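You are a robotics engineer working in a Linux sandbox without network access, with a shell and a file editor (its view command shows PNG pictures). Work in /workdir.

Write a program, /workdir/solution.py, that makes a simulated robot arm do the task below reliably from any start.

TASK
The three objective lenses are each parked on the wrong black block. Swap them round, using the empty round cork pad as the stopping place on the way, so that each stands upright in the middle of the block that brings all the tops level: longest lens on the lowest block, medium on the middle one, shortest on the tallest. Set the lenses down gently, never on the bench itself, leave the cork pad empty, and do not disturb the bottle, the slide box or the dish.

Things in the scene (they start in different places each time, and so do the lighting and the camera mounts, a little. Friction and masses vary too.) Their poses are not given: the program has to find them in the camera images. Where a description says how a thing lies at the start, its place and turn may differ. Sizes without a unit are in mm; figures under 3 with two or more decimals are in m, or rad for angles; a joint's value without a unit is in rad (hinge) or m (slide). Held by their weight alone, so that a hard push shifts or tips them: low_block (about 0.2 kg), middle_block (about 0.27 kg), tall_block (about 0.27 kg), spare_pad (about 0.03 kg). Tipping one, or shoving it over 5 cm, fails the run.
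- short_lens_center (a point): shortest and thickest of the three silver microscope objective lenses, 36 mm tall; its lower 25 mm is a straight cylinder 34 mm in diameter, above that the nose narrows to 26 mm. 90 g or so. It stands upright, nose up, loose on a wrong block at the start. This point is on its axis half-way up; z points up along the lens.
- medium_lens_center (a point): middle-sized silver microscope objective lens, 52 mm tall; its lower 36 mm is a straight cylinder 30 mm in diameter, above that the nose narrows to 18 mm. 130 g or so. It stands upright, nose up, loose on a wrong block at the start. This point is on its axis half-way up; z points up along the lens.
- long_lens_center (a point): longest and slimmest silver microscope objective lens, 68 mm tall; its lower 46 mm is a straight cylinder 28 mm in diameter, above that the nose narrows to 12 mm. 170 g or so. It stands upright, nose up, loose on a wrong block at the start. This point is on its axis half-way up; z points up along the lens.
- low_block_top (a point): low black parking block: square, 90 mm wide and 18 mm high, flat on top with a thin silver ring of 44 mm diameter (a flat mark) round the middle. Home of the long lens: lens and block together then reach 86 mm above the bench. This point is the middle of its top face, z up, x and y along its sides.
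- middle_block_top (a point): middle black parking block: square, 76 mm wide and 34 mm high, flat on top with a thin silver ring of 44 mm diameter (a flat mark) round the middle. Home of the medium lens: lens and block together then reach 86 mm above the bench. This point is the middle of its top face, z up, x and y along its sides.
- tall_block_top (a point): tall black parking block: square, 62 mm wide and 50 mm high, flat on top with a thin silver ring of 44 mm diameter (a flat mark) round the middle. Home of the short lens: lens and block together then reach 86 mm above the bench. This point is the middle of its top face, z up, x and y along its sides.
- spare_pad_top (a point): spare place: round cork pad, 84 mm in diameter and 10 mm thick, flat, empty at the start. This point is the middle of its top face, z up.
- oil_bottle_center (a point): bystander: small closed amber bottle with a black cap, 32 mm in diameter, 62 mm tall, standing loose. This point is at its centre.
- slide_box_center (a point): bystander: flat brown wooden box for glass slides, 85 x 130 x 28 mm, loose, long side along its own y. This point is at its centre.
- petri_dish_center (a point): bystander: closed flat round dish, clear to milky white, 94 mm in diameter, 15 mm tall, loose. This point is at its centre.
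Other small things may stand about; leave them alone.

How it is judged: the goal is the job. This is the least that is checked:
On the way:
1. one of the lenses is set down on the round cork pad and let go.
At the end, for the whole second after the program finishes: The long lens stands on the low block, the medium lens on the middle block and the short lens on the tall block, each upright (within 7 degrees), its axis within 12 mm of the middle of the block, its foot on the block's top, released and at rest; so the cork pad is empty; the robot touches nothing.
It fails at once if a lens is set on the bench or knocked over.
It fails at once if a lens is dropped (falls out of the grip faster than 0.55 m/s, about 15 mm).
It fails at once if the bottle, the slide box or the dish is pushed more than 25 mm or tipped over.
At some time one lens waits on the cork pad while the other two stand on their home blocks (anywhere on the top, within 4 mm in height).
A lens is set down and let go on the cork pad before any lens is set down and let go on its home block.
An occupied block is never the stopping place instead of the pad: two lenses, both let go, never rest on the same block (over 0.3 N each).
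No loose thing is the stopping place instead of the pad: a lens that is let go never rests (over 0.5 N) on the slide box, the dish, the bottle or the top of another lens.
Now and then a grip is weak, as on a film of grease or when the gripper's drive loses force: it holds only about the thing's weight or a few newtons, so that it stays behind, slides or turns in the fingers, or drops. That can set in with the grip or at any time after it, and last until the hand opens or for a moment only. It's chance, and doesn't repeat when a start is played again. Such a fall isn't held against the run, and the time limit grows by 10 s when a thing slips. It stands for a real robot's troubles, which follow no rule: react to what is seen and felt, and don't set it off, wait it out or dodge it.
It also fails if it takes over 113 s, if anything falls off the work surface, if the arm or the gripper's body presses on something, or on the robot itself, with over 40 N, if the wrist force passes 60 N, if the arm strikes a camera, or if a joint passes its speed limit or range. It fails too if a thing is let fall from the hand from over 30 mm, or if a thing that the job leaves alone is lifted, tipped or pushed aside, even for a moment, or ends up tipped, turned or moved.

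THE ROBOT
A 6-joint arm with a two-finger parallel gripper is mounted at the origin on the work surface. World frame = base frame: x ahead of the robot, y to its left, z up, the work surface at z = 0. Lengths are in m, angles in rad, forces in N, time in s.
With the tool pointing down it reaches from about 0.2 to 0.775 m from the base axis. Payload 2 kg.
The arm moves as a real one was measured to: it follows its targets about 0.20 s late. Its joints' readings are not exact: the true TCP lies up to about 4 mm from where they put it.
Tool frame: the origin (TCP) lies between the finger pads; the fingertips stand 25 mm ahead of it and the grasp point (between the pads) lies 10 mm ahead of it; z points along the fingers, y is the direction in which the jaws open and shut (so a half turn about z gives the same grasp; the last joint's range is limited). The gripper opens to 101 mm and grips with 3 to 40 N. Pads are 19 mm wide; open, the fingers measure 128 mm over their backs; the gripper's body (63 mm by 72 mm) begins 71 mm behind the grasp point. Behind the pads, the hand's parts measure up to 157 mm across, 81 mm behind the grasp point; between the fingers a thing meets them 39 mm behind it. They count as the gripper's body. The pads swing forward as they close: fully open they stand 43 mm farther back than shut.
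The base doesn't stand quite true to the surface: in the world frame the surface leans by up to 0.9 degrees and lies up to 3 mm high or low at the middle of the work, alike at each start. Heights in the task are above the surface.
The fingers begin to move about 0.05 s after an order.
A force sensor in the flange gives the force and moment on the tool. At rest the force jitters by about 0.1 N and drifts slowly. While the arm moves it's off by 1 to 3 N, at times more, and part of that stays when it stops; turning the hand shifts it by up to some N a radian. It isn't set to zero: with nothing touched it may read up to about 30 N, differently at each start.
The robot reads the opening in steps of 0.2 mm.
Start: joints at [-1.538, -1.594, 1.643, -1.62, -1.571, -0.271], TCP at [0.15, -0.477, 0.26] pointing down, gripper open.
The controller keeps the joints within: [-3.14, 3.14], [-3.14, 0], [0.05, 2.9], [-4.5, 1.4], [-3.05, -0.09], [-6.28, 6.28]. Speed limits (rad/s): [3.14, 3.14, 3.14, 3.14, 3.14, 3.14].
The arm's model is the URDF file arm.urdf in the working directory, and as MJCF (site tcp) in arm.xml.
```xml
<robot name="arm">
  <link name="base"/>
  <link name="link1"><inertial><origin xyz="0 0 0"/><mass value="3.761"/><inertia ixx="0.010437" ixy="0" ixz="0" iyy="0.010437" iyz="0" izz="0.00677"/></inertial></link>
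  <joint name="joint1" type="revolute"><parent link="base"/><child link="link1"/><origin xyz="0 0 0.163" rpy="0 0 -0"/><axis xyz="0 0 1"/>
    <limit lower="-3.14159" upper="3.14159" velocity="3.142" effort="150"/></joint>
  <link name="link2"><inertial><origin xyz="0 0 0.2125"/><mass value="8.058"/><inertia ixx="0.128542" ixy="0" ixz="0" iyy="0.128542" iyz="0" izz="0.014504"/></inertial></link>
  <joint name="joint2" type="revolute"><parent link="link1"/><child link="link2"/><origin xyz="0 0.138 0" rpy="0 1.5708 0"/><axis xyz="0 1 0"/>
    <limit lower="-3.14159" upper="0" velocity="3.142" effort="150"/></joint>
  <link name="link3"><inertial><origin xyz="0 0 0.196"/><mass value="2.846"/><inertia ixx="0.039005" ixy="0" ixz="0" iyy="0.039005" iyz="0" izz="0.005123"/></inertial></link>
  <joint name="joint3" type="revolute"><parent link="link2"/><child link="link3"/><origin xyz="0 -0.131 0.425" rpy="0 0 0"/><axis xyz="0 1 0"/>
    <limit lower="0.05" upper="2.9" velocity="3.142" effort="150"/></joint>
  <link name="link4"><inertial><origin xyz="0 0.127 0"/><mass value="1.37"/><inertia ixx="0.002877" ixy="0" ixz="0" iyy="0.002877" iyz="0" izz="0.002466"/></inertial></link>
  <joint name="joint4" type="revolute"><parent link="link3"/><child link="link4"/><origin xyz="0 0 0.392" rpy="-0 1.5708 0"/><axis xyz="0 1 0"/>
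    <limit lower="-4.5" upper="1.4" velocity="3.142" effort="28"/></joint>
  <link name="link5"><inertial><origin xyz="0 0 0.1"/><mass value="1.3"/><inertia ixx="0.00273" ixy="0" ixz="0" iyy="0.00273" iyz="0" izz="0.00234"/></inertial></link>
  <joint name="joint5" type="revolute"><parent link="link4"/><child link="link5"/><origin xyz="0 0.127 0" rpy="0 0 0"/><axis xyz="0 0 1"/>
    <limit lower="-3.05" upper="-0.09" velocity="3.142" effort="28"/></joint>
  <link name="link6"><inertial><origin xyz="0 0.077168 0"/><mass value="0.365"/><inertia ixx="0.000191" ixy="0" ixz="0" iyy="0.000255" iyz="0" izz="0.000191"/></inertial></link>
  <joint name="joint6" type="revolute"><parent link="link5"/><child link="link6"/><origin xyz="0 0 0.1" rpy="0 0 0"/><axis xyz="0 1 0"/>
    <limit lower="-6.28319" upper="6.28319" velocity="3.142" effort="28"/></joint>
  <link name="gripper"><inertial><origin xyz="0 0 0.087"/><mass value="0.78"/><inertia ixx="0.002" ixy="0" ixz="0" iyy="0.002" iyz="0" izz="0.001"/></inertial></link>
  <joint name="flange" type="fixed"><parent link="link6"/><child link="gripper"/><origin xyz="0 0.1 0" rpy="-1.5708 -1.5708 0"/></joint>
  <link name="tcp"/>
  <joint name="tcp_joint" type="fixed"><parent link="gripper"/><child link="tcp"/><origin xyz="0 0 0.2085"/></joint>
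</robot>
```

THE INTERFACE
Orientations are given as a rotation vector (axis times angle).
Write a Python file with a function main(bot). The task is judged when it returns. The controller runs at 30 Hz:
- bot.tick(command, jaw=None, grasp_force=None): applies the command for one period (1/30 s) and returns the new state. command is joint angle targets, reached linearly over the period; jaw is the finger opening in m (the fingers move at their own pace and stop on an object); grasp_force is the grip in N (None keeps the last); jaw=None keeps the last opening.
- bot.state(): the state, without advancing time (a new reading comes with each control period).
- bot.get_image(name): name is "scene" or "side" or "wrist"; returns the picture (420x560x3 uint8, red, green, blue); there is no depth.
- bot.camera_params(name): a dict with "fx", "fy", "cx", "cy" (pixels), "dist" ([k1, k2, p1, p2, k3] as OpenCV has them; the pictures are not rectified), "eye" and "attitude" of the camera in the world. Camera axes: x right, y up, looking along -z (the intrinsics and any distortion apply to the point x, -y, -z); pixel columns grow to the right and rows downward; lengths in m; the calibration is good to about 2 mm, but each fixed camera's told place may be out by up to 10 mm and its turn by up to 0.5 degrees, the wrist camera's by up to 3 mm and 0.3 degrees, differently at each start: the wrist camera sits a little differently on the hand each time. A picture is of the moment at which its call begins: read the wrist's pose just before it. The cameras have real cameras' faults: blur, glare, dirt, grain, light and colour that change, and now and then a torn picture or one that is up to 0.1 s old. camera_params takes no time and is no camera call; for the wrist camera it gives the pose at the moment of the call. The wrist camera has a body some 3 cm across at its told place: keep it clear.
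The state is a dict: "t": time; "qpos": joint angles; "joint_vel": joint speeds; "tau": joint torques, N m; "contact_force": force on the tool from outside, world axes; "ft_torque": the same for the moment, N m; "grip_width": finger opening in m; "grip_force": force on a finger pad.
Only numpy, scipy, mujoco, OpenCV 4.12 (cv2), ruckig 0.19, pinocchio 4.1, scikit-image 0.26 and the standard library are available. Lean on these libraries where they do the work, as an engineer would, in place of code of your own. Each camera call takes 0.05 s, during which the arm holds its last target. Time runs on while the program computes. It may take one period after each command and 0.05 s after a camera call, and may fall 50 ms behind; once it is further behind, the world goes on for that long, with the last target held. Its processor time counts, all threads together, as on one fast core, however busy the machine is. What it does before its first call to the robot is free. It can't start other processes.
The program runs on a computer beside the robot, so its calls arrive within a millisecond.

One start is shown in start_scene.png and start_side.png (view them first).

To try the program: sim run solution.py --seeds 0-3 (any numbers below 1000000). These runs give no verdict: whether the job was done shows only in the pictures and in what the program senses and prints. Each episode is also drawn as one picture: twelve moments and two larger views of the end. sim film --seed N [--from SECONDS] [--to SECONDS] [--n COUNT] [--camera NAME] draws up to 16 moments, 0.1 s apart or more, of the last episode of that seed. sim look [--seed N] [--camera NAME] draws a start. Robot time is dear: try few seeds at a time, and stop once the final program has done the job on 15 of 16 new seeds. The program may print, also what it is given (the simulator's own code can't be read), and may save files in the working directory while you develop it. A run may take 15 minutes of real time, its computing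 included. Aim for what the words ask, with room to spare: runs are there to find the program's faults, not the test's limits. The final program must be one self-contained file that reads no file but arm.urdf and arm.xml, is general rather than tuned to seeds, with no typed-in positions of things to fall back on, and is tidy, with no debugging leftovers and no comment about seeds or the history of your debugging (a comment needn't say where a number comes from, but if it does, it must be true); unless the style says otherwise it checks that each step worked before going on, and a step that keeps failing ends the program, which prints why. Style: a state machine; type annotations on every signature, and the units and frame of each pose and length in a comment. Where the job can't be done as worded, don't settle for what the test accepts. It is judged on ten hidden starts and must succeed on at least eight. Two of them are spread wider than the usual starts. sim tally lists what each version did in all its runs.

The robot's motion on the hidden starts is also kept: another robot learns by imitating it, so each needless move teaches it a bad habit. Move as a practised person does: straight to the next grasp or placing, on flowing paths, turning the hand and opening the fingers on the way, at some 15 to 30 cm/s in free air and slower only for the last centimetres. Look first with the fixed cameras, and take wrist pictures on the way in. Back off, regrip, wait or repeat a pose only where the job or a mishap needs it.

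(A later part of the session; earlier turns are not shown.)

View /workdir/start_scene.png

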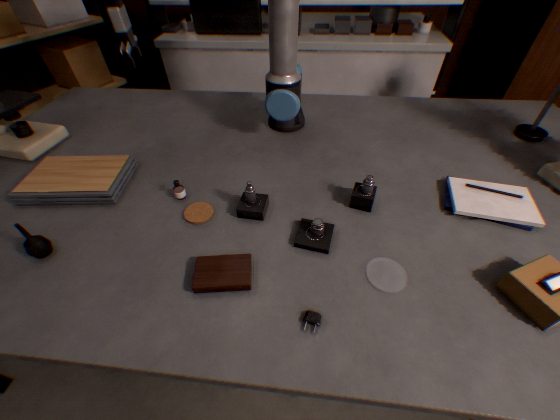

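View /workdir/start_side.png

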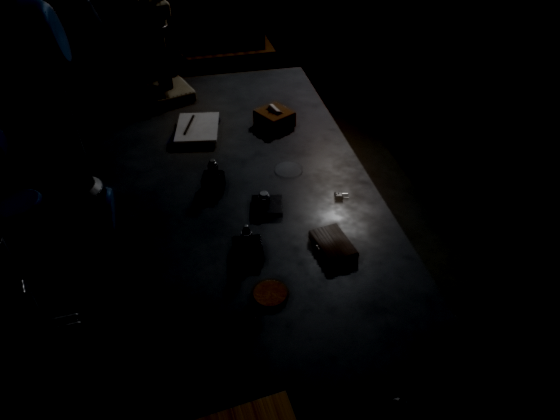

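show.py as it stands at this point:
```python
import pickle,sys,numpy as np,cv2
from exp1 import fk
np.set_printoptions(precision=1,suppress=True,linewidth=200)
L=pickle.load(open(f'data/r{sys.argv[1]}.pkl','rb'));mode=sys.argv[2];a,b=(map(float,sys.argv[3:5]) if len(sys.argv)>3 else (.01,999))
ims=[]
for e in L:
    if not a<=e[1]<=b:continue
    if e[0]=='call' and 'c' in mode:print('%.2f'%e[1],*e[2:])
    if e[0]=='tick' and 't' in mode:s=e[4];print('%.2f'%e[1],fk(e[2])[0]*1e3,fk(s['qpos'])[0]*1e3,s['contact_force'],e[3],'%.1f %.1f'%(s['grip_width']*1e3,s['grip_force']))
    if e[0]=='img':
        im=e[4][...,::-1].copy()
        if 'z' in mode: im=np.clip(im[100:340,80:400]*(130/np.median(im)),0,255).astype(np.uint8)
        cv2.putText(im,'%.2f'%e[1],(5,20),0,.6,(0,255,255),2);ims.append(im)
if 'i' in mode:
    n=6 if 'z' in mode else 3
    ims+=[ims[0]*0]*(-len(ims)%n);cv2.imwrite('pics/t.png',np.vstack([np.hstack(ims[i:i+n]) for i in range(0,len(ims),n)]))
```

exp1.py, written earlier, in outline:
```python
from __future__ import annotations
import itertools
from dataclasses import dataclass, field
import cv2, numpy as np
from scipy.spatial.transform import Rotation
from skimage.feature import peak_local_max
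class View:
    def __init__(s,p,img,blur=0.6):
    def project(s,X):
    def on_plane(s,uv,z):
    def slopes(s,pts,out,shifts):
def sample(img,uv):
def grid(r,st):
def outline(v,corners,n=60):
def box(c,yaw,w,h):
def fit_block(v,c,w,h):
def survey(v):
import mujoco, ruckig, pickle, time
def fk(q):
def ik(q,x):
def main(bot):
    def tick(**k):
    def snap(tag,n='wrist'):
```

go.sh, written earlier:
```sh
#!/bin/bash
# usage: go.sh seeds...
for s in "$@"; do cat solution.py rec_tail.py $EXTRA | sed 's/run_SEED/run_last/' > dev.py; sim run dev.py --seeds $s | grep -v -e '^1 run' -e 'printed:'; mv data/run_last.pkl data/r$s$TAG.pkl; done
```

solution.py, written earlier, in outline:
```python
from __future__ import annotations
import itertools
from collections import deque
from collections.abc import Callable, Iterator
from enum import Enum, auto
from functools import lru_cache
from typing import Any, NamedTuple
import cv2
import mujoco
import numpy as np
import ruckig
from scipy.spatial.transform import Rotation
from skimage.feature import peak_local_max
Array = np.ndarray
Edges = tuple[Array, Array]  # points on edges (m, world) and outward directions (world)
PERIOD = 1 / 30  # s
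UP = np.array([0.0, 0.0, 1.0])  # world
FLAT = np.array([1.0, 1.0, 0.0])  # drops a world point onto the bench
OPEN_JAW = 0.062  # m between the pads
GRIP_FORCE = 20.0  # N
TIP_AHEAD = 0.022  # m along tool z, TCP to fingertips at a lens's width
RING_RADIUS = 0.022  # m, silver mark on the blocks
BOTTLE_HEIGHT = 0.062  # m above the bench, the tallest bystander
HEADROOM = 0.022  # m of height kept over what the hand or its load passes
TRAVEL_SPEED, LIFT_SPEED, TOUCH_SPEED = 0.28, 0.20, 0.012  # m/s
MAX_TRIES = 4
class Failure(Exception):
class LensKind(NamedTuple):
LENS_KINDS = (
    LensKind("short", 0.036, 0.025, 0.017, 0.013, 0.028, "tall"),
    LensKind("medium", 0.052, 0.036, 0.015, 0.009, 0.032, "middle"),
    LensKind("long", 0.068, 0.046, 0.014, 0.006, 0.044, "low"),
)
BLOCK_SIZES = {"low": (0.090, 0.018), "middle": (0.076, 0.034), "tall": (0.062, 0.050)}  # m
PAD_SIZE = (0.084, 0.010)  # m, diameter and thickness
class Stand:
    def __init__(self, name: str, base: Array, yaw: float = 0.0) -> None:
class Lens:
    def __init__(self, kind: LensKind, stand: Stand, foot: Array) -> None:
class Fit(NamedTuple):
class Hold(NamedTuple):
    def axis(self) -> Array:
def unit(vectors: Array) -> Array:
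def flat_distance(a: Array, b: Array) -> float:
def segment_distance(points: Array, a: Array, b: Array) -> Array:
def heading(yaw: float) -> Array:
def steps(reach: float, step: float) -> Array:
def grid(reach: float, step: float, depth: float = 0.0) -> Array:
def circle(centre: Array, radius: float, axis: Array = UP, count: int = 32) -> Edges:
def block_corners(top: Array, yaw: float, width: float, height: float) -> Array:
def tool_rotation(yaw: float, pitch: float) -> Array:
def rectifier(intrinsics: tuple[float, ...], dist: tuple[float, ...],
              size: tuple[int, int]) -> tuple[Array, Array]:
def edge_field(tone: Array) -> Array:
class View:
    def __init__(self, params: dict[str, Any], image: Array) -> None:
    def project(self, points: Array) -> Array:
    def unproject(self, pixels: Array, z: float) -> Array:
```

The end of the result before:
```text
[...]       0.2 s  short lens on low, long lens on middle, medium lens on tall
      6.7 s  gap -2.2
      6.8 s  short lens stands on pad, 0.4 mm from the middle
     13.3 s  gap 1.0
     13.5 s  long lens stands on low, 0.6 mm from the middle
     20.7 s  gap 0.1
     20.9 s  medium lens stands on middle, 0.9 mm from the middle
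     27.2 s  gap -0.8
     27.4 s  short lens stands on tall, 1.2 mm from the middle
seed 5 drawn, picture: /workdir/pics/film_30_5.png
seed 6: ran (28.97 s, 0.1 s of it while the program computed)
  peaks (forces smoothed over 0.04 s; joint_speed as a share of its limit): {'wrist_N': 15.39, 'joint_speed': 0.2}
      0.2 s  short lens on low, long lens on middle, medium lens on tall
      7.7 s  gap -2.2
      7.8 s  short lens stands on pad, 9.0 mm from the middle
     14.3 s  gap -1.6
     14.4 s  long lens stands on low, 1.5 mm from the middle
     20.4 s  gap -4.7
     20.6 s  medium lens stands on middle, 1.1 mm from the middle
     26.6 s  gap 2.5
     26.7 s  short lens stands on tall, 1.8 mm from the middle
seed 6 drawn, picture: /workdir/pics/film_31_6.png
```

```bash
cd /workdir; python show.py 4 cti 3.9 6.3 | head -50
```

View /workdir/pics/t.png

```bash
cd /workdir; ./go.sh 7 8 9 13 14 15 16 17 | grep -v -e drawn -e 'lens on'
```

```text
3.91 [ 545.  -234.4   81.6] [ 545.  -234.4   81.8] [-14.6  -2.3  -5.3] 0.0 31.6 0.0
3.94 [ 545.  -234.4   81.6] [ 545.1 -234.5   81.9] [-14.3  -3.   -3.2] 0.0 29.2 18.2
3.94 sight_hold [] [0.4, [[0.9, 1.0, 59.3], 0.0]]
3.94 grip [] State.CARRY
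4.03 [ 545.  -234.4   81.7] [ 545.1 -234.5   81.9] [-15.2  -2.1  -1.4] 0.0 29.2 18.7
4.06 [ 545.  -234.4   81.9] [ 545.1 -234.5   81.9] [-15.1  -2.   -1.3] 0.0 29.2 18.7
4.09 [ 545.  -234.4   82.6] [ 545.1 -234.5   81.9] [-14.6  -2.7  -2.9] 0.0 29.2 18.6
4.12 [ 545.  -234.4   84. ] [ 545.1 -234.5   81.9] [-14.1  -2.7  -4.7] 0.0 29.7 7.5
4.16 [ 545.  -234.4   86.2] [ 545.  -234.4   81.9] [-14.9  -2.9  -5.3] 0.0 29.8 3.8
4.19 [ 545.  -234.4   89.3] [ 544.9 -234.4   82.1] [-14.6  -3.4  -5.6] 0.0 29.8 3.2
4.22 [ 545.  -234.4   93.3] [ 544.9 -234.4   82.7] [-13.9  -2.9  -5.5] 0.0 29.8 3.0
4.26 [ 545.  -234.4   98.2] [ 544.9 -234.4   83.7] [-14.4  -3.   -6.4] 0.0 29.8 2.9
4.29 [ 545.  -234.4  103.8] [ 544.8 -234.4   85.2] [-14.5  -3.1  -7.2] 0.0 29.8 2.8
4.33 [ 545.  -234.1  110. ] [ 544.8 -234.4   87.4] [-14.2  -3.   -6.7] 0.0 29.8 2.6
4.36 [ 545.1 -233.4  116.5] [ 544.8 -234.3   90.2] [-14.5  -2.4  -6.6] 0.0 29.8 2.4
4.39 [ 545.2 -232.1  123. ] [ 544.9 -234.3   93.7] [-14.7  -2.4  -6.8] 0.0 29.8 2.7
4.42 [ 545.5 -229.8  129.4] [ 545.  -234.2   97.8] [-14.1  -3.1  -6.1] 0.0 29.7 2.9
4.42 sight_hold [] [0.33, [[-9.1, 0.0, 49.5], 0.2]]
4.51 [ 545.8 -226.7  135.5] [ 545.3 -233.2  110. ] [-14.1  -2.8  -5.4] 0.0 29.2 2.5
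4.54 [ 546.2 -222.7  140.9] [ 545.5 -232.5  114.7] [-14.2  -2.2  -5.7] 0.0 24.2 0.5
4.62 [ 546.7 -217.9  145.6] [ 545.8 -229.5  125.3] [-14.1  -2.8  -5.5] 0.0 17.7 0.5
4.66 [ 547.2 -212.4  149.4] [ 546.  -228.1  129. ] [-13.5  -2.8  -5.3] 0.0 16.5 0.0
4.69 [ 547.6 -206.4  152.3] [ 546.1 -226.2  132.5] [-14.2  -4.   -5.5] 0.0 9.9 0.0
4.72 [ 548.  -200.2  154.3] [ 546.3 -223.9  135.9] [-14.   -3.7  -5.3] 0.0 3.1 0.0
4.76 [ 548.4 -194.   155.5] [ 546.6 -220.9  139.2] [-13.9  -4.4  -4.9] 0.0 0.3 0.0
4.79 [ 548.7 -188.1  156.1] [ 546.9 -217.2  142.4] [-14.1  -4.8  -3.8] 0.0 0.0 0.0
4.83 [ 549.  -182.5  156.3] [ 547.3 -212.9  145.4] [-13.8  -3.2  -4. ] 0.0 0.0 0.0
4.86 [ 549.2 -177.7  156.3] [ 547.7 -208.2  147.9] [-13.4  -2.6  -3.8] 0.0 -0.0 0.0
4.89 [ 549.4 -173.7  156.3] [ 548.  -203.2  149.9] [-13.7  -2.3  -4.7] 0.0 -0.0 0.0
4.97 [ 549.6 -170.6  156.3] [ 548.8 -190.8  153.3] [-14.3  -2.1  -5.3] 0.0 -0.0 0.0
5.01 [ 549.8 -168.4  156.3] [ 549.  -186.7  154.2] [-14.4  -2.1  -5.5] 0.0 -0.0 0.0
5.04 [ 549.9 -167.   156.3] [ 549.2 -183.1  154.8] [-14.1  -2.7  -5.3] 0.0 -0.0 0.0
5.08 [ 550.  -166.3  156.3] [ 549.4 -179.9  155.2] [-14.3  -1.7  -5.4] 0.0 -0.0 0.0
5.11 [ 550.  -166.   156.3] [ 549.5 -177.   155.5] [-14.5  -2.3  -5.9] 0.0 -0.0 0.0
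5.14 [ 550.1 -166.   156.3] [ 549.6 -174.5  155.7] [-14.1  -1.7  -5.5] 0.0 -0.0 0.0
5.17 [ 550.1 -166.   156.3] [ 549.7 -172.5  155.9] [-13.9  -2.2  -4.9] 0.0 -0.0 0.0
5.21 [ 550.1 -166.   156.3] [ 549.8 -170.9  156. ] [-13.5  -2.6  -5.2] 0.0 -0.0 0.0
5.24 [ 550.1 -166.   156.3] [ 549.9 -169.6  156.1] [-13.8  -2.7  -5.6] 0.0 -0.0 0.0
5.33 [ 550.1 -166.   156.3] [ 550.  -167.6  156.2] [-14.1  -2.7  -5.1] 0.0 -0.0 0.0
5.36 [ 550.1 -166.   156.3] [ 550.  -167.2  156.2] [-14.3  -2.5  -5.4] 0.0 -0.0 0.0
5.39 [ 550.1 -166.   156.3] [ 550.  -166.9  156.2] [-14.5  -2.6  -5.2] 0.0 -0.0 0.0
5.42 [ 550.1 -166.   156.3] [ 550.  -166.6  156.3] [-14.2  -2.5  -5.2] 0.0 -0.0 0.0
5.46 [ 550.1 -166.   156.3] [ 550.  -166.5  156.3] [-13.9  -2.7  -5.1] 0.0 -0.0 0.0
5.49 [ 550.1 -166.   156.3] [ 550.  -166.3  156.3] [-13.7  -2.6  -5. ] 0.0 -0.0 0.0
5.53 [ 550.1 -166.   156.3] [ 550.  -166.2  156.3] [-13.9  -2.8  -5.1] 0.0 -0.0 0.0
5.56 [ 550.1 -166.   156.3] [ 550.  -166.2  156.3] [-14.   -2.5  -5.2] 0.0 -0.0 0.0
5.59 [ 550.1 -166.   156.3] [ 550.  -166.1  156.3] [-13.8  -2.6  -5.2] 0.0 -0.0 0.0
5.67 [ 550.1 -166.   156.3] [ 550.1 -166.   156.3] [-14.   -2.9  -5.1] 0.0 -0.0 0.0
5.71 [ 550.1 -166.   156.3] [ 550.1 -166.   156.3] [-13.9  -2.7  -5.2] 0.0 -0.0 0.0
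5.74 [ 550.1 -166.   156.3] [ 550.1 -166.   156.3] [-13.9  -2.8  -5.2] 0.0 -0.0 0.0
```

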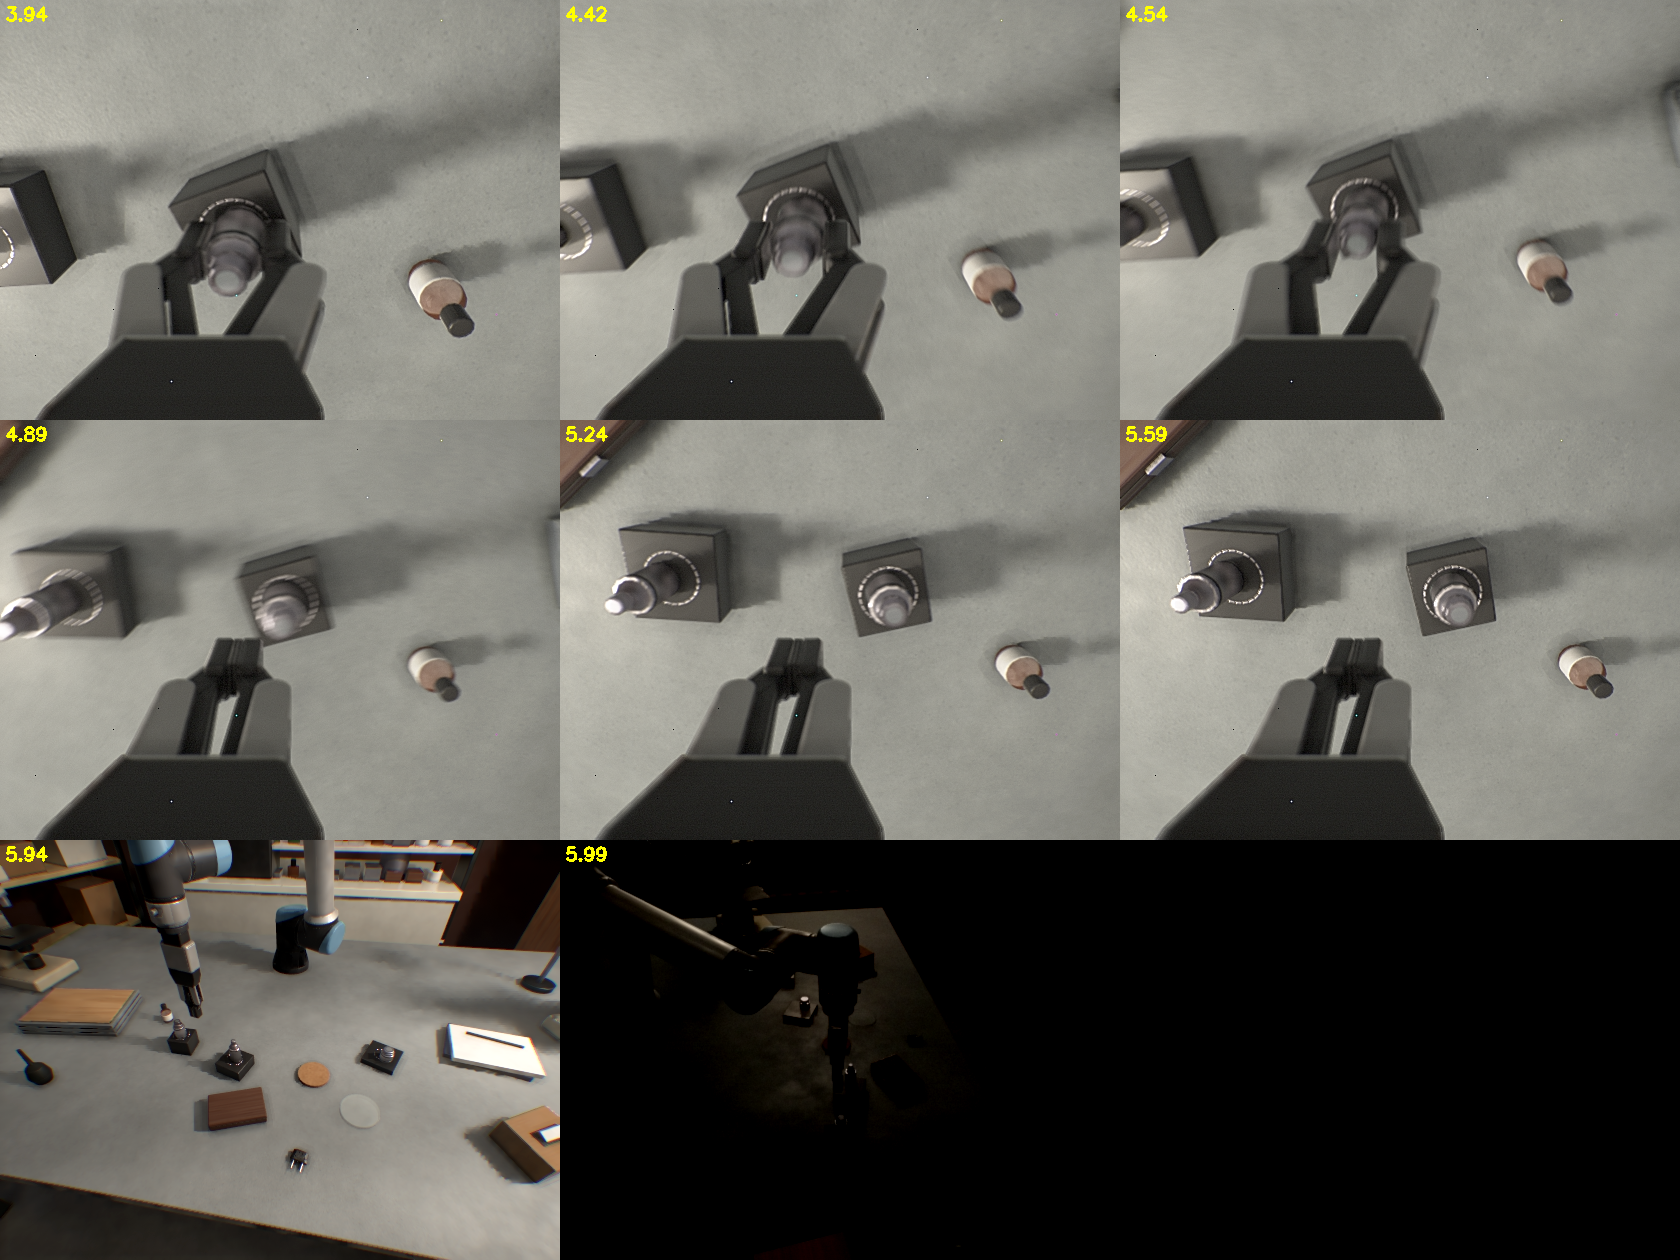

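```text
seed 7: ran (8.76 s, 0.07 s of it while the program computed)
  peaks (forces smoothed over 0.04 s; joint_speed as a share of its limit): {'wrist_N': 6.75, 'joint_speed': 0.32}
      7.4 s  giving up: lost
seed 8: ran (20.87 s, 0.12 s of it while the program computed)
  peaks (forces smoothed over 0.04 s; joint_speed as a share of its limit): {'wrist_N': 14.69, 'joint_speed': 0.24}
      7.4 s  gap -3.5
      7.5 s  short lens stands on pad, 0.9 mm from the middle
     13.8 s  gap 0.2
     13.9 s  long lens stands on low, 0.5 mm from the middle
     19.5 s  giving up: lost
seed 9: ran (30.42 s, 0.06 s of it while the program computed)
  peaks (forces smoothed over 0.04 s; joint_speed as a share of its limit): {'wrist_N': 17.63, 'joint_speed': 0.25}
      7.8 s  gap -1.8
      7.9 s  medium lens stands on pad, 0.9 mm from the middle
     14.8 s  gap -2.6
     15.0 s  short lens stands on tall, 0.4 mm from the middle
     21.6 s  gap 0.6
     21.7 s  long lens stands on low, 0.5 mm from the middle
     27.9 s  gap 1.1
     28.1 s  medium lens stands on middle, 0.9 mm from the middle
seed 13: ran (31.58 s, 0.07 s of it while the program computed)
  peaks (forces smoothed over 0.04 s; joint_speed as a share of its limit): {'wrist_N': 10.75, 'joint_speed': 0.21}
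      9.3 s  gap 0.1
      9.5 s  long lens stands on pad, 0.4 mm from the middle
     15.6 s  gap -0.5
     15.8 s  medium lens stands on middle, 0.5 mm from the middle
     22.1 s  gap 1.8
     22.2 s  short lens stands on tall, 0.4 mm from the middle
     29.1 s  gap -0.1
     29.2 s  long lens stands on low, 0.6 mm from the middle
seed 14: ran (29.57 s, 0.07 s of it while the program computed)
  peaks (forces smoothed over 0.04 s; joint_speed as a share of its limit): {'wrist_N': 18.49, 'joint_speed': 0.25}
      6.8 s  gap 4.1
      7.0 s  short lens stands on pad, 2.1 mm from the middle
     13.0 s  gap -2.8
     13.2 s  long lens stands on low, 1.4 mm from the middle
     20.1 s  gap -1.5
     20.3 s  medium lens stands on middle, 1.2 mm from the middle
     27.1 s  gap 5.5
     27.3 s  short lens stands on tall, 1.6 mm from the middle
seed 15: ran (19.92 s, 0.07 s of it while the program computed)
  peaks (forces smoothed over 0.04 s; joint_speed as a share of its limit): {'wrist_N': 10.39, 'joint_speed': 0.25}
      7.5 s  gap -0.7
      7.7 s  medium lens stands on pad, 1.2 mm from the middle
     12.6 s  gap 0.8
     12.7 s  short lens stands on tall, 1.2 mm from the middle
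     18.6 s  giving up: lost
seed 16: ran (30.0 s, 0.07 s of it while the program computed)
  peaks (forces smoothed over 0.04 s; joint_speed as a share of its limit): {'wrist_N': 10.35, 'joint_speed': 0.19}
      7.6 s  gap -1.9
      7.8 s  long lens stands on pad, 0.9 mm from the middle
     15.1 s  gap 0.3
     15.3 s  medium lens stands on middle, 0.9 mm from the middle
     21.9 s  gap -0.4
     22.1 s  short lens stands on tall, 1.8 mm from the middle
     27.5 s  gap 0.1
     27.6 s  long lens stands on low, 0.3 mm from the middle
seed 17: ran (7.91 s, 0.11 s of it while the program computed)
  peaks (forces smoothed over 0.04 s; joint_speed as a share of its limit): {'wrist_N': 6.47, 'joint_speed': 0.22}
      6.6 s  giving up: lost
```

```bash
cd /workdir; cat > slip.py <<'E'
import pickle,sys,numpy as np,cv2,glob
from exp1 import fk
np.set_printoptions(precision=0,suppress=True,linewidth=200)
ims=[]
for s in sys.argv[1:]:
    L=pickle.load(open(f'data/r{s}.pkl','rb'));T=[e for e in L if e[0]=='tick']
    seg=[];cur=[]
    for e in T+[(0,0,0,1)]:
        if e[3]==0:cur.append(e)
        elif cur:seg.append(cur);cur=[]
    for c in seg:
        f=np.array([e[4]['grip_force'] for e in c]);w=np.array([e[4]['grip_width'] for e in c]);k=np.argmax(f>10)
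        if f[k+2:].min()<15 or np.ptp(w[k+2:])>.0008:
            j=k+2+np.argmax(f[k+2:]<15);print('seed',s,'grip at',round(c[k][1],2),fk(c[k][4]['qpos'])[0]*1e3,'weak at',round(c[j][1],2),'end',round(c[-1][1],2))
            print('   ',' | '.join('%.2f z%.0f w%.1f f%.1f'%(e[1],fk(e[4]['qpos'])[0][2]*1e3,e[4]['grip_width']*1e3,e[4]['grip_force']) for e in c[j-1:j+40] if e[4]['grip_width']>.01))
    if L[-1][0]=='img':
        I=[e for e in L if e[0]=='img'];ims.append(np.hstack([I[k][4] for k in(-6,-3,-2)]))
if ims:cv2.imwrite('pics/t.png',np.vstack(ims)[...,::-1])
E
python slip.py 0 1 2 3 5 6 7 8 9 13 14 15 16 17
```

View /workdir/pics/t.png

```text
seed 7 grip at 5.33 [402. 264.  82.] weak at 5.54 end 7.36
    5.51 z82 w29.2 f17.8 | 5.54 z82 w29.5 f12.6 | 5.58 z82 w29.5 f9.1 | 5.61 z82 w29.5 f8.3 | 5.64 z83 w29.5 f8.0 | 5.67 z85 w29.5 f7.6 | 5.71 z87 w29.5 f7.1 | 5.74 z89 w29.5 f6.5 | 5.78 z92 w29.5 f7.2 | 5.81 z96 w29.4 f7.4 | 5.89 z105 w29.0 f7.3 | 5.92 z108 w28.4 f6.8 | 5.96 z111 w23.1 f10.5 | 6.04 z116 w19.8 f3.6 | 6.08 z118 w17.0 f9.6 | 6.11 z119 w17.0 f8.3 | 6.14 z120 w17.0 f7.6 | 6.17 z121 w17.0 f7.1 | 6.21 z122 w17.0 f6.6 | 6.24 z122 w16.8 f7.2 | 6.28 z122 w16.8 f7.0 | 6.31 z123 w16.8 f7.0 | 6.39 z123 w16.8 f7.0 | 6.42 z123 w16.8 f7.0 | 6.46 z123 w16.6 f6.9 | 6.49 z123 w15.1 f21.6 | 6.53 z123 w15.1 f20.4 | 6.56 z123 w15.1 f20.4 | 6.59 z123 w15.1 f20.4 | 6.62 z123 w15.1 f20.4 | 6.66 z123 w15.1 f20.4 | 6.74 z123 w15.1 f20.4 | 6.78 z123 w15.1 f20.4 | 6.81 z123 w15.1 f20.4 | 6.84 z123 w15.1 f20.4 | 6.88 z123 w15.1 f20.4 | 6.91 z123 w15.1 f20.4 | 6.94 z123 w15.1 f20.4 | 6.97 z123 w15.1 f20.4 | 7.01 z123 w15.1 f20.4 | 7.09 z123 w15.1 f20.4
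seed 8 grip at 17.4 [ 628. -300.   81.] weak at 17.72 end 19.47
    17.68 z82 w29.2 f18.4 | 17.72 z83 w29.4 f14.4 | 17.75 z84 w29.5 f10.9 | 17.78 z86 w29.5 f9.9 | 17.82 z89 w29.5 f8.7 | 17.85 z92 w29.5 f7.3 | 17.88 z95 w29.4 f8.7 | 17.97 z104 w29.0 f8.8 | 18.00 z108 w28.9 f8.7 | 18.03 z110 w28.4 f8.6 | 18.07 z113 w23.5 f8.5 | 18.15 z118 w20.9 f8.1 | 18.18 z119 w19.3 f9.9 | 18.22 z121 w16.6 f14.7 | 18.25 z121 w16.8 f10.4 | 18.28 z121 w16.8 f9.8 | 18.32 z122 w16.8 f9.6 | 18.35 z122 w16.8 f9.3 | 18.38 z122 w16.8 f9.1 | 18.42 z122 w16.8 f9.0 | 18.50 z123 w16.8 f8.6 | 18.53 z123 w16.8 f8.5 | 18.57 z123 w16.8 f8.5 | 18.60 z123 w16.8 f8.4 | 18.63 z123 w15.5 f21.6 | 18.67 z123 w15.5 f21.6 | 18.70 z123 w15.5 f21.6 | 18.73 z123 w15.5 f21.6 | 18.77 z123 w15.5 f21.6 | 18.85 z123 w15.5 f21.6 | 18.88 z123 w15.5 f21.5 | 18.92 z123 w15.5 f21.5 | 18.95 z123 w15.5 f21.5 | 18.98 z123 w15.5 f21.5 | 19.02 z123 w15.5 f21.5 | 19.05 z123 w15.5 f21.5 | 19.08 z123 w15.5 f21.5 | 19.12 z123 w15.5 f21.5 | 19.20 z123 w15.5 f21.5 | 19.23 z123 w15.5 f21.5 | 19.27 z123 w15.5 f21.5
seed 14 grip at 4.33 [538.  19.  44.] weak at 4.93 end 6.78
    4.90 z72 w33.1 f18.4 | 4.93 z76 w33.3 f13.6 | 4.97 z80 w33.6 f8.1 | 5.00 z84 w33.6 f7.2 | 5.03 z88 w33.6 f6.5 | 5.07 z92 w32.7 f26.2 | 5.10 z96 w32.7 f26.3 | 5.13 z99 w32.7 f26.3 | 5.17 z102 w32.7 f26.3 | 5.20 z105 w32.7 f26.3 | 5.23 z107 w32.7 f26.3 | 5.27 z108 w32.7 f26.3 | 5.30 z109 w32.7 f26.3 | 5.33 z110 w32.7 f26.3 | 5.37 z111 w32.7 f26.3 | 5.40 z110 w32.7 f26.3 | 5.43 z110 w32.7 f26.3 | 5.47 z109 w32.7 f26.3 | 5.55 z103 w32.7 f26.3 | 5.58 z100 w32.7 f26.3 | 5.62 z97 w32.7 f26.3 | 5.65 z94 w32.7 f26.3 | 5.68 z91 w32.7 f26.3 | 5.77 z81 w32.7 f26.3 | 5.80 z77 w32.7 f26.3 | 5.83 z74 w32.7 f26.3 | 5.87 z71 w32.7 f26.3 | 5.90 z69 w32.7 f26.3 | 5.98 z64 w32.7 f26.3 | 6.02 z62 w32.7 f26.3 | 6.05 z61 w32.7 f26.3 | 6.08 z60 w32.7 f26.3 | 6.12 z60 w32.7 f26.3 | 6.15 z59 w32.7 f26.3 | 6.18 z59 w32.7 f26.3 | 6.22 z59 w32.7 f26.3 | 6.25 z59 w32.7 f26.3 | 6.28 z58 w32.7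 f26.3 | 6.32 z58 w32.7 f26.3 | 6.35 z57 w32.7 f26.3 | 6.38 z56 w32.7 f26.3
seed 15 grip at 16.52 [510. 416.  74.] weak at 16.73 end 18.52
    16.70 z74 w27.2 f18.6 | 16.73 z74 w27.5 f12.4 | 16.77 z74 w27.5 f10.4 | 16.80 z75 w27.5 f9.9 | 16.83 z76 w27.5 f9.6 | 16.87 z77 w27.5 f9.2 | 16.90 z79 w27.5 f8.6 | 16.93 z82 w27.5 f7.8 | 16.97 z85 w27.5 f8.9 | 17.00 z89 w27.3 f8.8 | 17.08 z100 w26.7 f8.8 | 17.12 z104 w23.2 f0.0 | 17.20 z113 w14.8 f8.4 | 17.23 z115 w10.5 f14.8 | 17.27 z118 w10.7 f10.6 | 17.30 z119 w10.7 f9.3 | 17.33 z121 w10.7 f8.0 | 17.37 z123 w10.4 f8.8 | 17.40 z124 w10.4 f8.4 | 17.43 z125 w10.0 f8.3
seed 17 grip at 4.47 [417. -98.  75.] weak at 4.69 end 6.51
    4.66 z75 w27.3 f17.7 | 4.69 z75 w27.5 f13.6 | 4.72 z75 w27.5 f11.8 | 4.76 z75 w27.5 f11.4 | 4.79 z76 w27.5 f11.0 | 4.83 z78 w27.5 f10.5 | 4.86 z80 w27.5 f9.8 | 4.89 z83 w27.5 f8.9 | 4.92 z86 w27.3 f10.2 | 4.96 z90 w27.3 f10.2 | 5.04 z100 w26.7 f10.1 | 5.08 z104 w25.9 f9.0 | 5.11 z107 w19.6 f11.9 | 5.19 z116 w13.5 f8.7 | 5.22 z118 w10.4 f15.6 | 5.26 z120 w10.5 f11.8 | 5.29 z122 w10.5 f10.7 | 5.33 z123 w10.5 f9.4 | 5.36 z125 w10.4 f9.8 | 5.39 z126 w10.2 f9.7 | 5.42 z126 w10.0 f9.6
```

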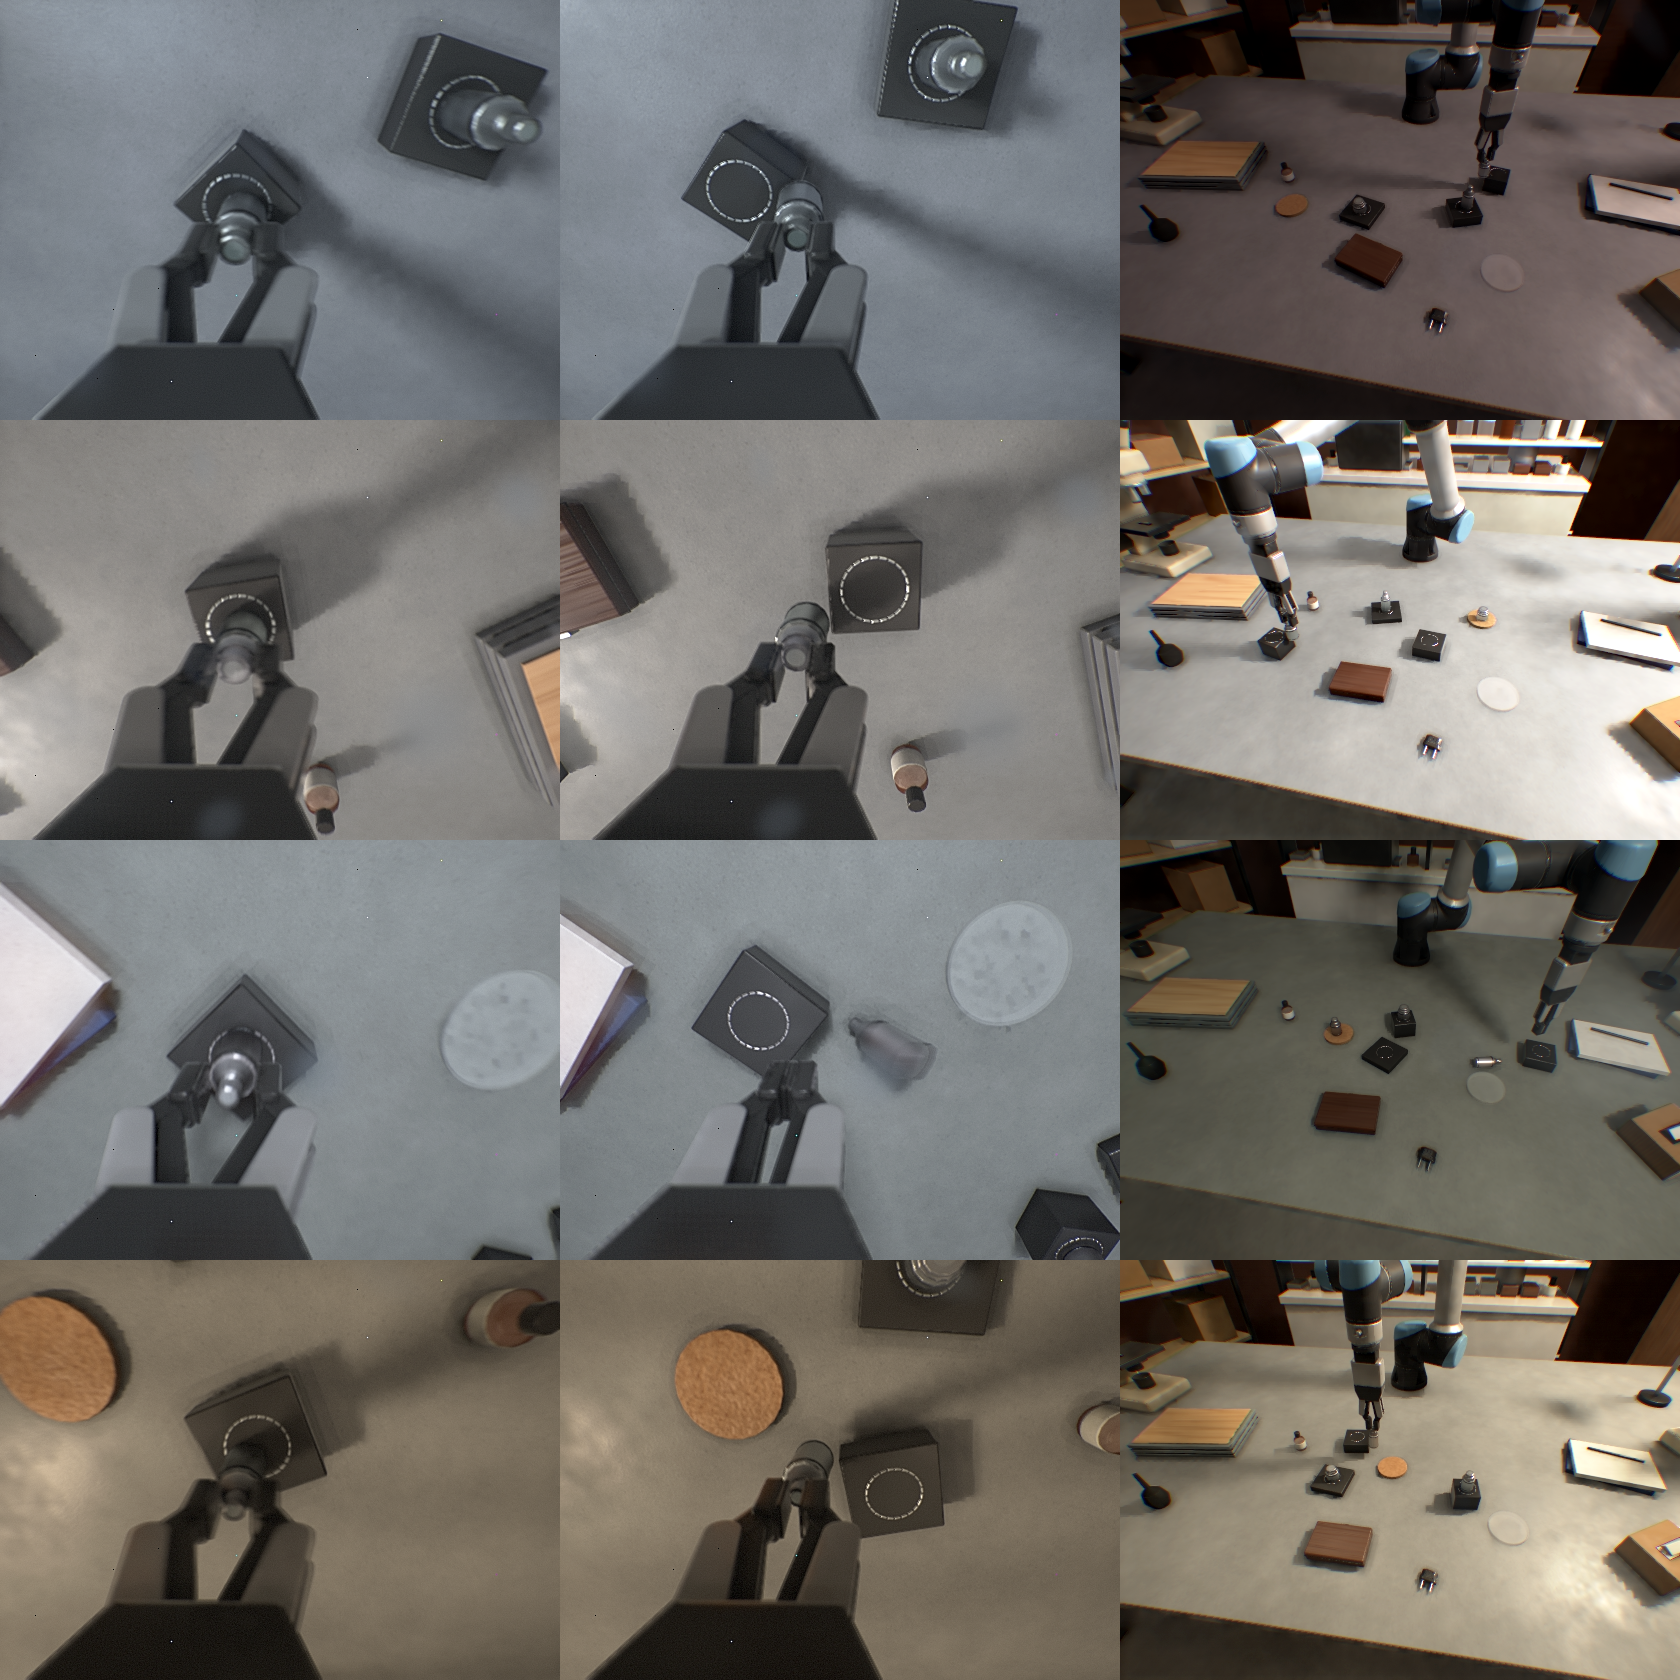

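```bash
cd /workdir; cat > t7.py <<'E'
from solution import *
from exp1 import fk
import pickle,glob,time
np.set_printoptions(precision=2,suppress=True,linewidth=200)
K={k.name:k for k in LENS_KINDS}
def held(view,kind,foot,axis,shifts,mode):
    across=unit(np.cross(axis,view.eye-foot));front=np.cross(across,axis)
    a=lens_scores(view,kind,foot,axis,shifts)
    if mode==0:return a
    p,o=circle(foot,kind.radius,axis,42);k=o@front>.3
    return .75*a+.25*np.abs(view.slopes((p[k],o[k]),shifts).mean(1))
res={0:[],1:[]};lat=[];idm=[]
for s in (0,1,2,3,4,5,6,7,8,9,13,14,15,16,17):
    L=pickle.load(open(f'data/r{s}.pkl','rb'));state='approach';seq=[];n=0
    for e in L:
        if e[0]=='img':I=e
        if e[0]!='call' or e[1]==0:continue
        if e[2]=='choose':state='approach';seq=[]
        if e[2]=='fit_block' and state=='approach':
            st=I[5];v=(fk(st['qpos']+st['joint_vel']*.001)[0]-fk(st['qpos'])[0])*1e3;seq.append((np.array(e[4][1]),v,I))
        if e[2]=='fit_standing':kind=K[e[3][0]];foot=np.array(e[4][1])/1e3
        if e[2]=='approach':
            state='c';h=None
            for p,v,_ in seq[:-1]:
                if np.hypot(*v[:2])>.08:lat.append((s,(p-seq[-1][0])[:2]@(v-seq[-1][1])[:2]/((v-seq[-1][1])[:2]**2).sum()))
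            if seq:
                other={'short':'medium','medium':'long','long':'short'}[kind.name]
                idm.append([fit_standing(View(i[3],i[4]),kind,p/1e3,.022).score-fit_standing(View(i[3],i[4]),K[other],p/1e3,.022).score for p,_,i in seq[:3]+seq[-1:]][:3])
        if e[2]=='sight_hold':
            P,R=fk(I[5]['qpos']);v=View(I[3],I[4])
            if h is None:
                f=fit_standing(v,kind,foot,.005);h=(f.point-P)@R;n=0;continue
            n+=1
            if n==1:continue
            for m in(0,1):
                fits=[];piv=np.array([0,0,.01])
                for t in steps(.6,.1):
                    ax=Hold(h,t).axis;ft=piv+Rotation.from_rotvec([0,-t,0]).apply(h-piv)
                    sh=(grid(.001,.001)-np.arange(-.003,.03,.001)[:,None,None]*ax).reshape(-1,3)
                    sc=held(v,kind,P+R@ft,R@ax,sh@R.T,m);fits.append(best_shift(sc-.15*abs(t),ft,sh,t))
                    if t==0:nom=sc[:63].max()
                b=best_of(fits);res[m].append((s,e[1],b.score,b.score-nom,(b.point-h)[2]*1e3,b.angle))
for m in res:
    r=np.array(res[m]);print(m,len(r),np.percentile(r[:,2],[0,5,50]),r[:,4].std(),r[:,5].std());print(r[(r[:,3]>.025)])
print(np.sort([l[1] for l in lat]).round(0));print(np.percentile(idm,[0,5,20,50],axis=0))
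E
python t7.py
```

```text
0 153 [0.31 0.34 0.46] 3.259852824892042 0.06080188093886396
[[ 0.   20.63  0.4   0.04  2.06 -0.1 ]
 [ 0.   20.85  0.4   0.04  2.06 -0.1 ]
 [ 0.   27.33  0.48  0.04  5.11 -0.1 ]
 [ 1.   18.83  0.57  0.03 -1.24  0.1 ]
 [ 2.   11.58  0.4   0.03  4.16 -0.1 ]
 [ 2.   11.8   0.37  0.03  6.15 -0.1 ]
 [ 6.    5.8   0.31  0.03  8.   -0.1 ]
 [ 6.    6.02  0.32  0.03  8.   -0.1 ]
 [ 6.    6.23  0.33  0.05  7.    0.  ]
 [ 6.    6.45  0.32  0.03 19.    0.  ]
 [ 8.    5.45  0.46  0.05  8.15 -0.1 ]
 [ 8.    5.67  0.46  0.05  8.15 -0.1 ]
 [ 8.    5.88  0.45  0.06  8.15 -0.1 ]
 [ 8.    6.1   0.46  0.06  8.15 -0.1 ]
 [ 9.    6.36  0.46  0.03  4.87 -0.1 ]
 [ 9.    6.58  0.46  0.03  4.87 -0.1 ]
 [13.   20.5   0.42  0.03  6.01 -0.1 ]
 [13.   21.15  0.42  0.03  6.01 -0.1 ]
 [14.    5.47  0.46  0.03  7.    0.  ]]
1 153 [0.27 0.3  0.42] 2.7034986396631018 0.06473558438909481
[[ 0.   20.42  0.36  0.04 -3.4   0.1 ]
 [ 0.   20.63  0.35  0.06 -3.4   0.1 ]
 [ 0.   27.33  0.44  0.03  5.11 -0.1 ]
 [ 0.   27.55  0.42  0.03 -1.35  0.1 ]
 [ 1.   19.05  0.46  0.04 -1.24  0.1 ]
 [ 2.   24.98  0.34  0.03 -3.31  0.1 ]
 [ 3.   27.8   0.4   0.04 -1.23  0.1 ]
 [ 3.   28.02  0.42  0.11 -1.23  0.1 ]
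 [ 6.   18.75  0.39  0.03  7.    0.  ]
 [ 6.   24.95  0.29  0.03 11.    0.  ]
 [ 6.   25.17  0.28  0.04 12.    0.  ]
 [ 8.    5.67  0.37  0.03  8.15 -0.1 ]
 [ 8.    5.88  0.37  0.04 -2.37  0.1 ]
 [ 8.    6.1   0.38  0.05 -2.37  0.1 ]
 [ 8.   12.08  0.4   0.06 -3.24  0.1 ]
 [ 8.   12.3   0.39  0.05 -3.24  0.1 ]
 [ 8.   12.52  0.36  0.04 -3.24  0.1 ]
 [14.    5.47  0.51  0.05  6.    0.  ]
 [14.   26.43  0.36  0.03 -0.19  0.1 ]]
[-18. -15. -14. -13. -12. -11. -11. -10. -10. -10.  -9.  -9.  -9.  -9.  -9.  -9.  -8.  -8.  -8.  -8.  -7.  -7.  -6.  -6.  -5.  -5.  -5.  -4.  -3.  -3.  -2.  -0.  -0.   0.   0.   1.   1.   2.   5.
   6.   7.   8.   8.  13.  14.  14.  17.  17.  17.  19.  20.  21.  21.  23.  23.  23.  26.  27.  28.  28.  29.  30.  36.  36.  37.  38.  39.  46.  52.  56.  58.  58.  59.  70.  85.  85.  94.  98.
 103. 103. 104.]
[[-0.03 -0.02 -0.02]
 [ 0.02  0.    0.02]
 [ 0.04  0.02  0.06]
 [ 0.06  0.07  0.11]]
```

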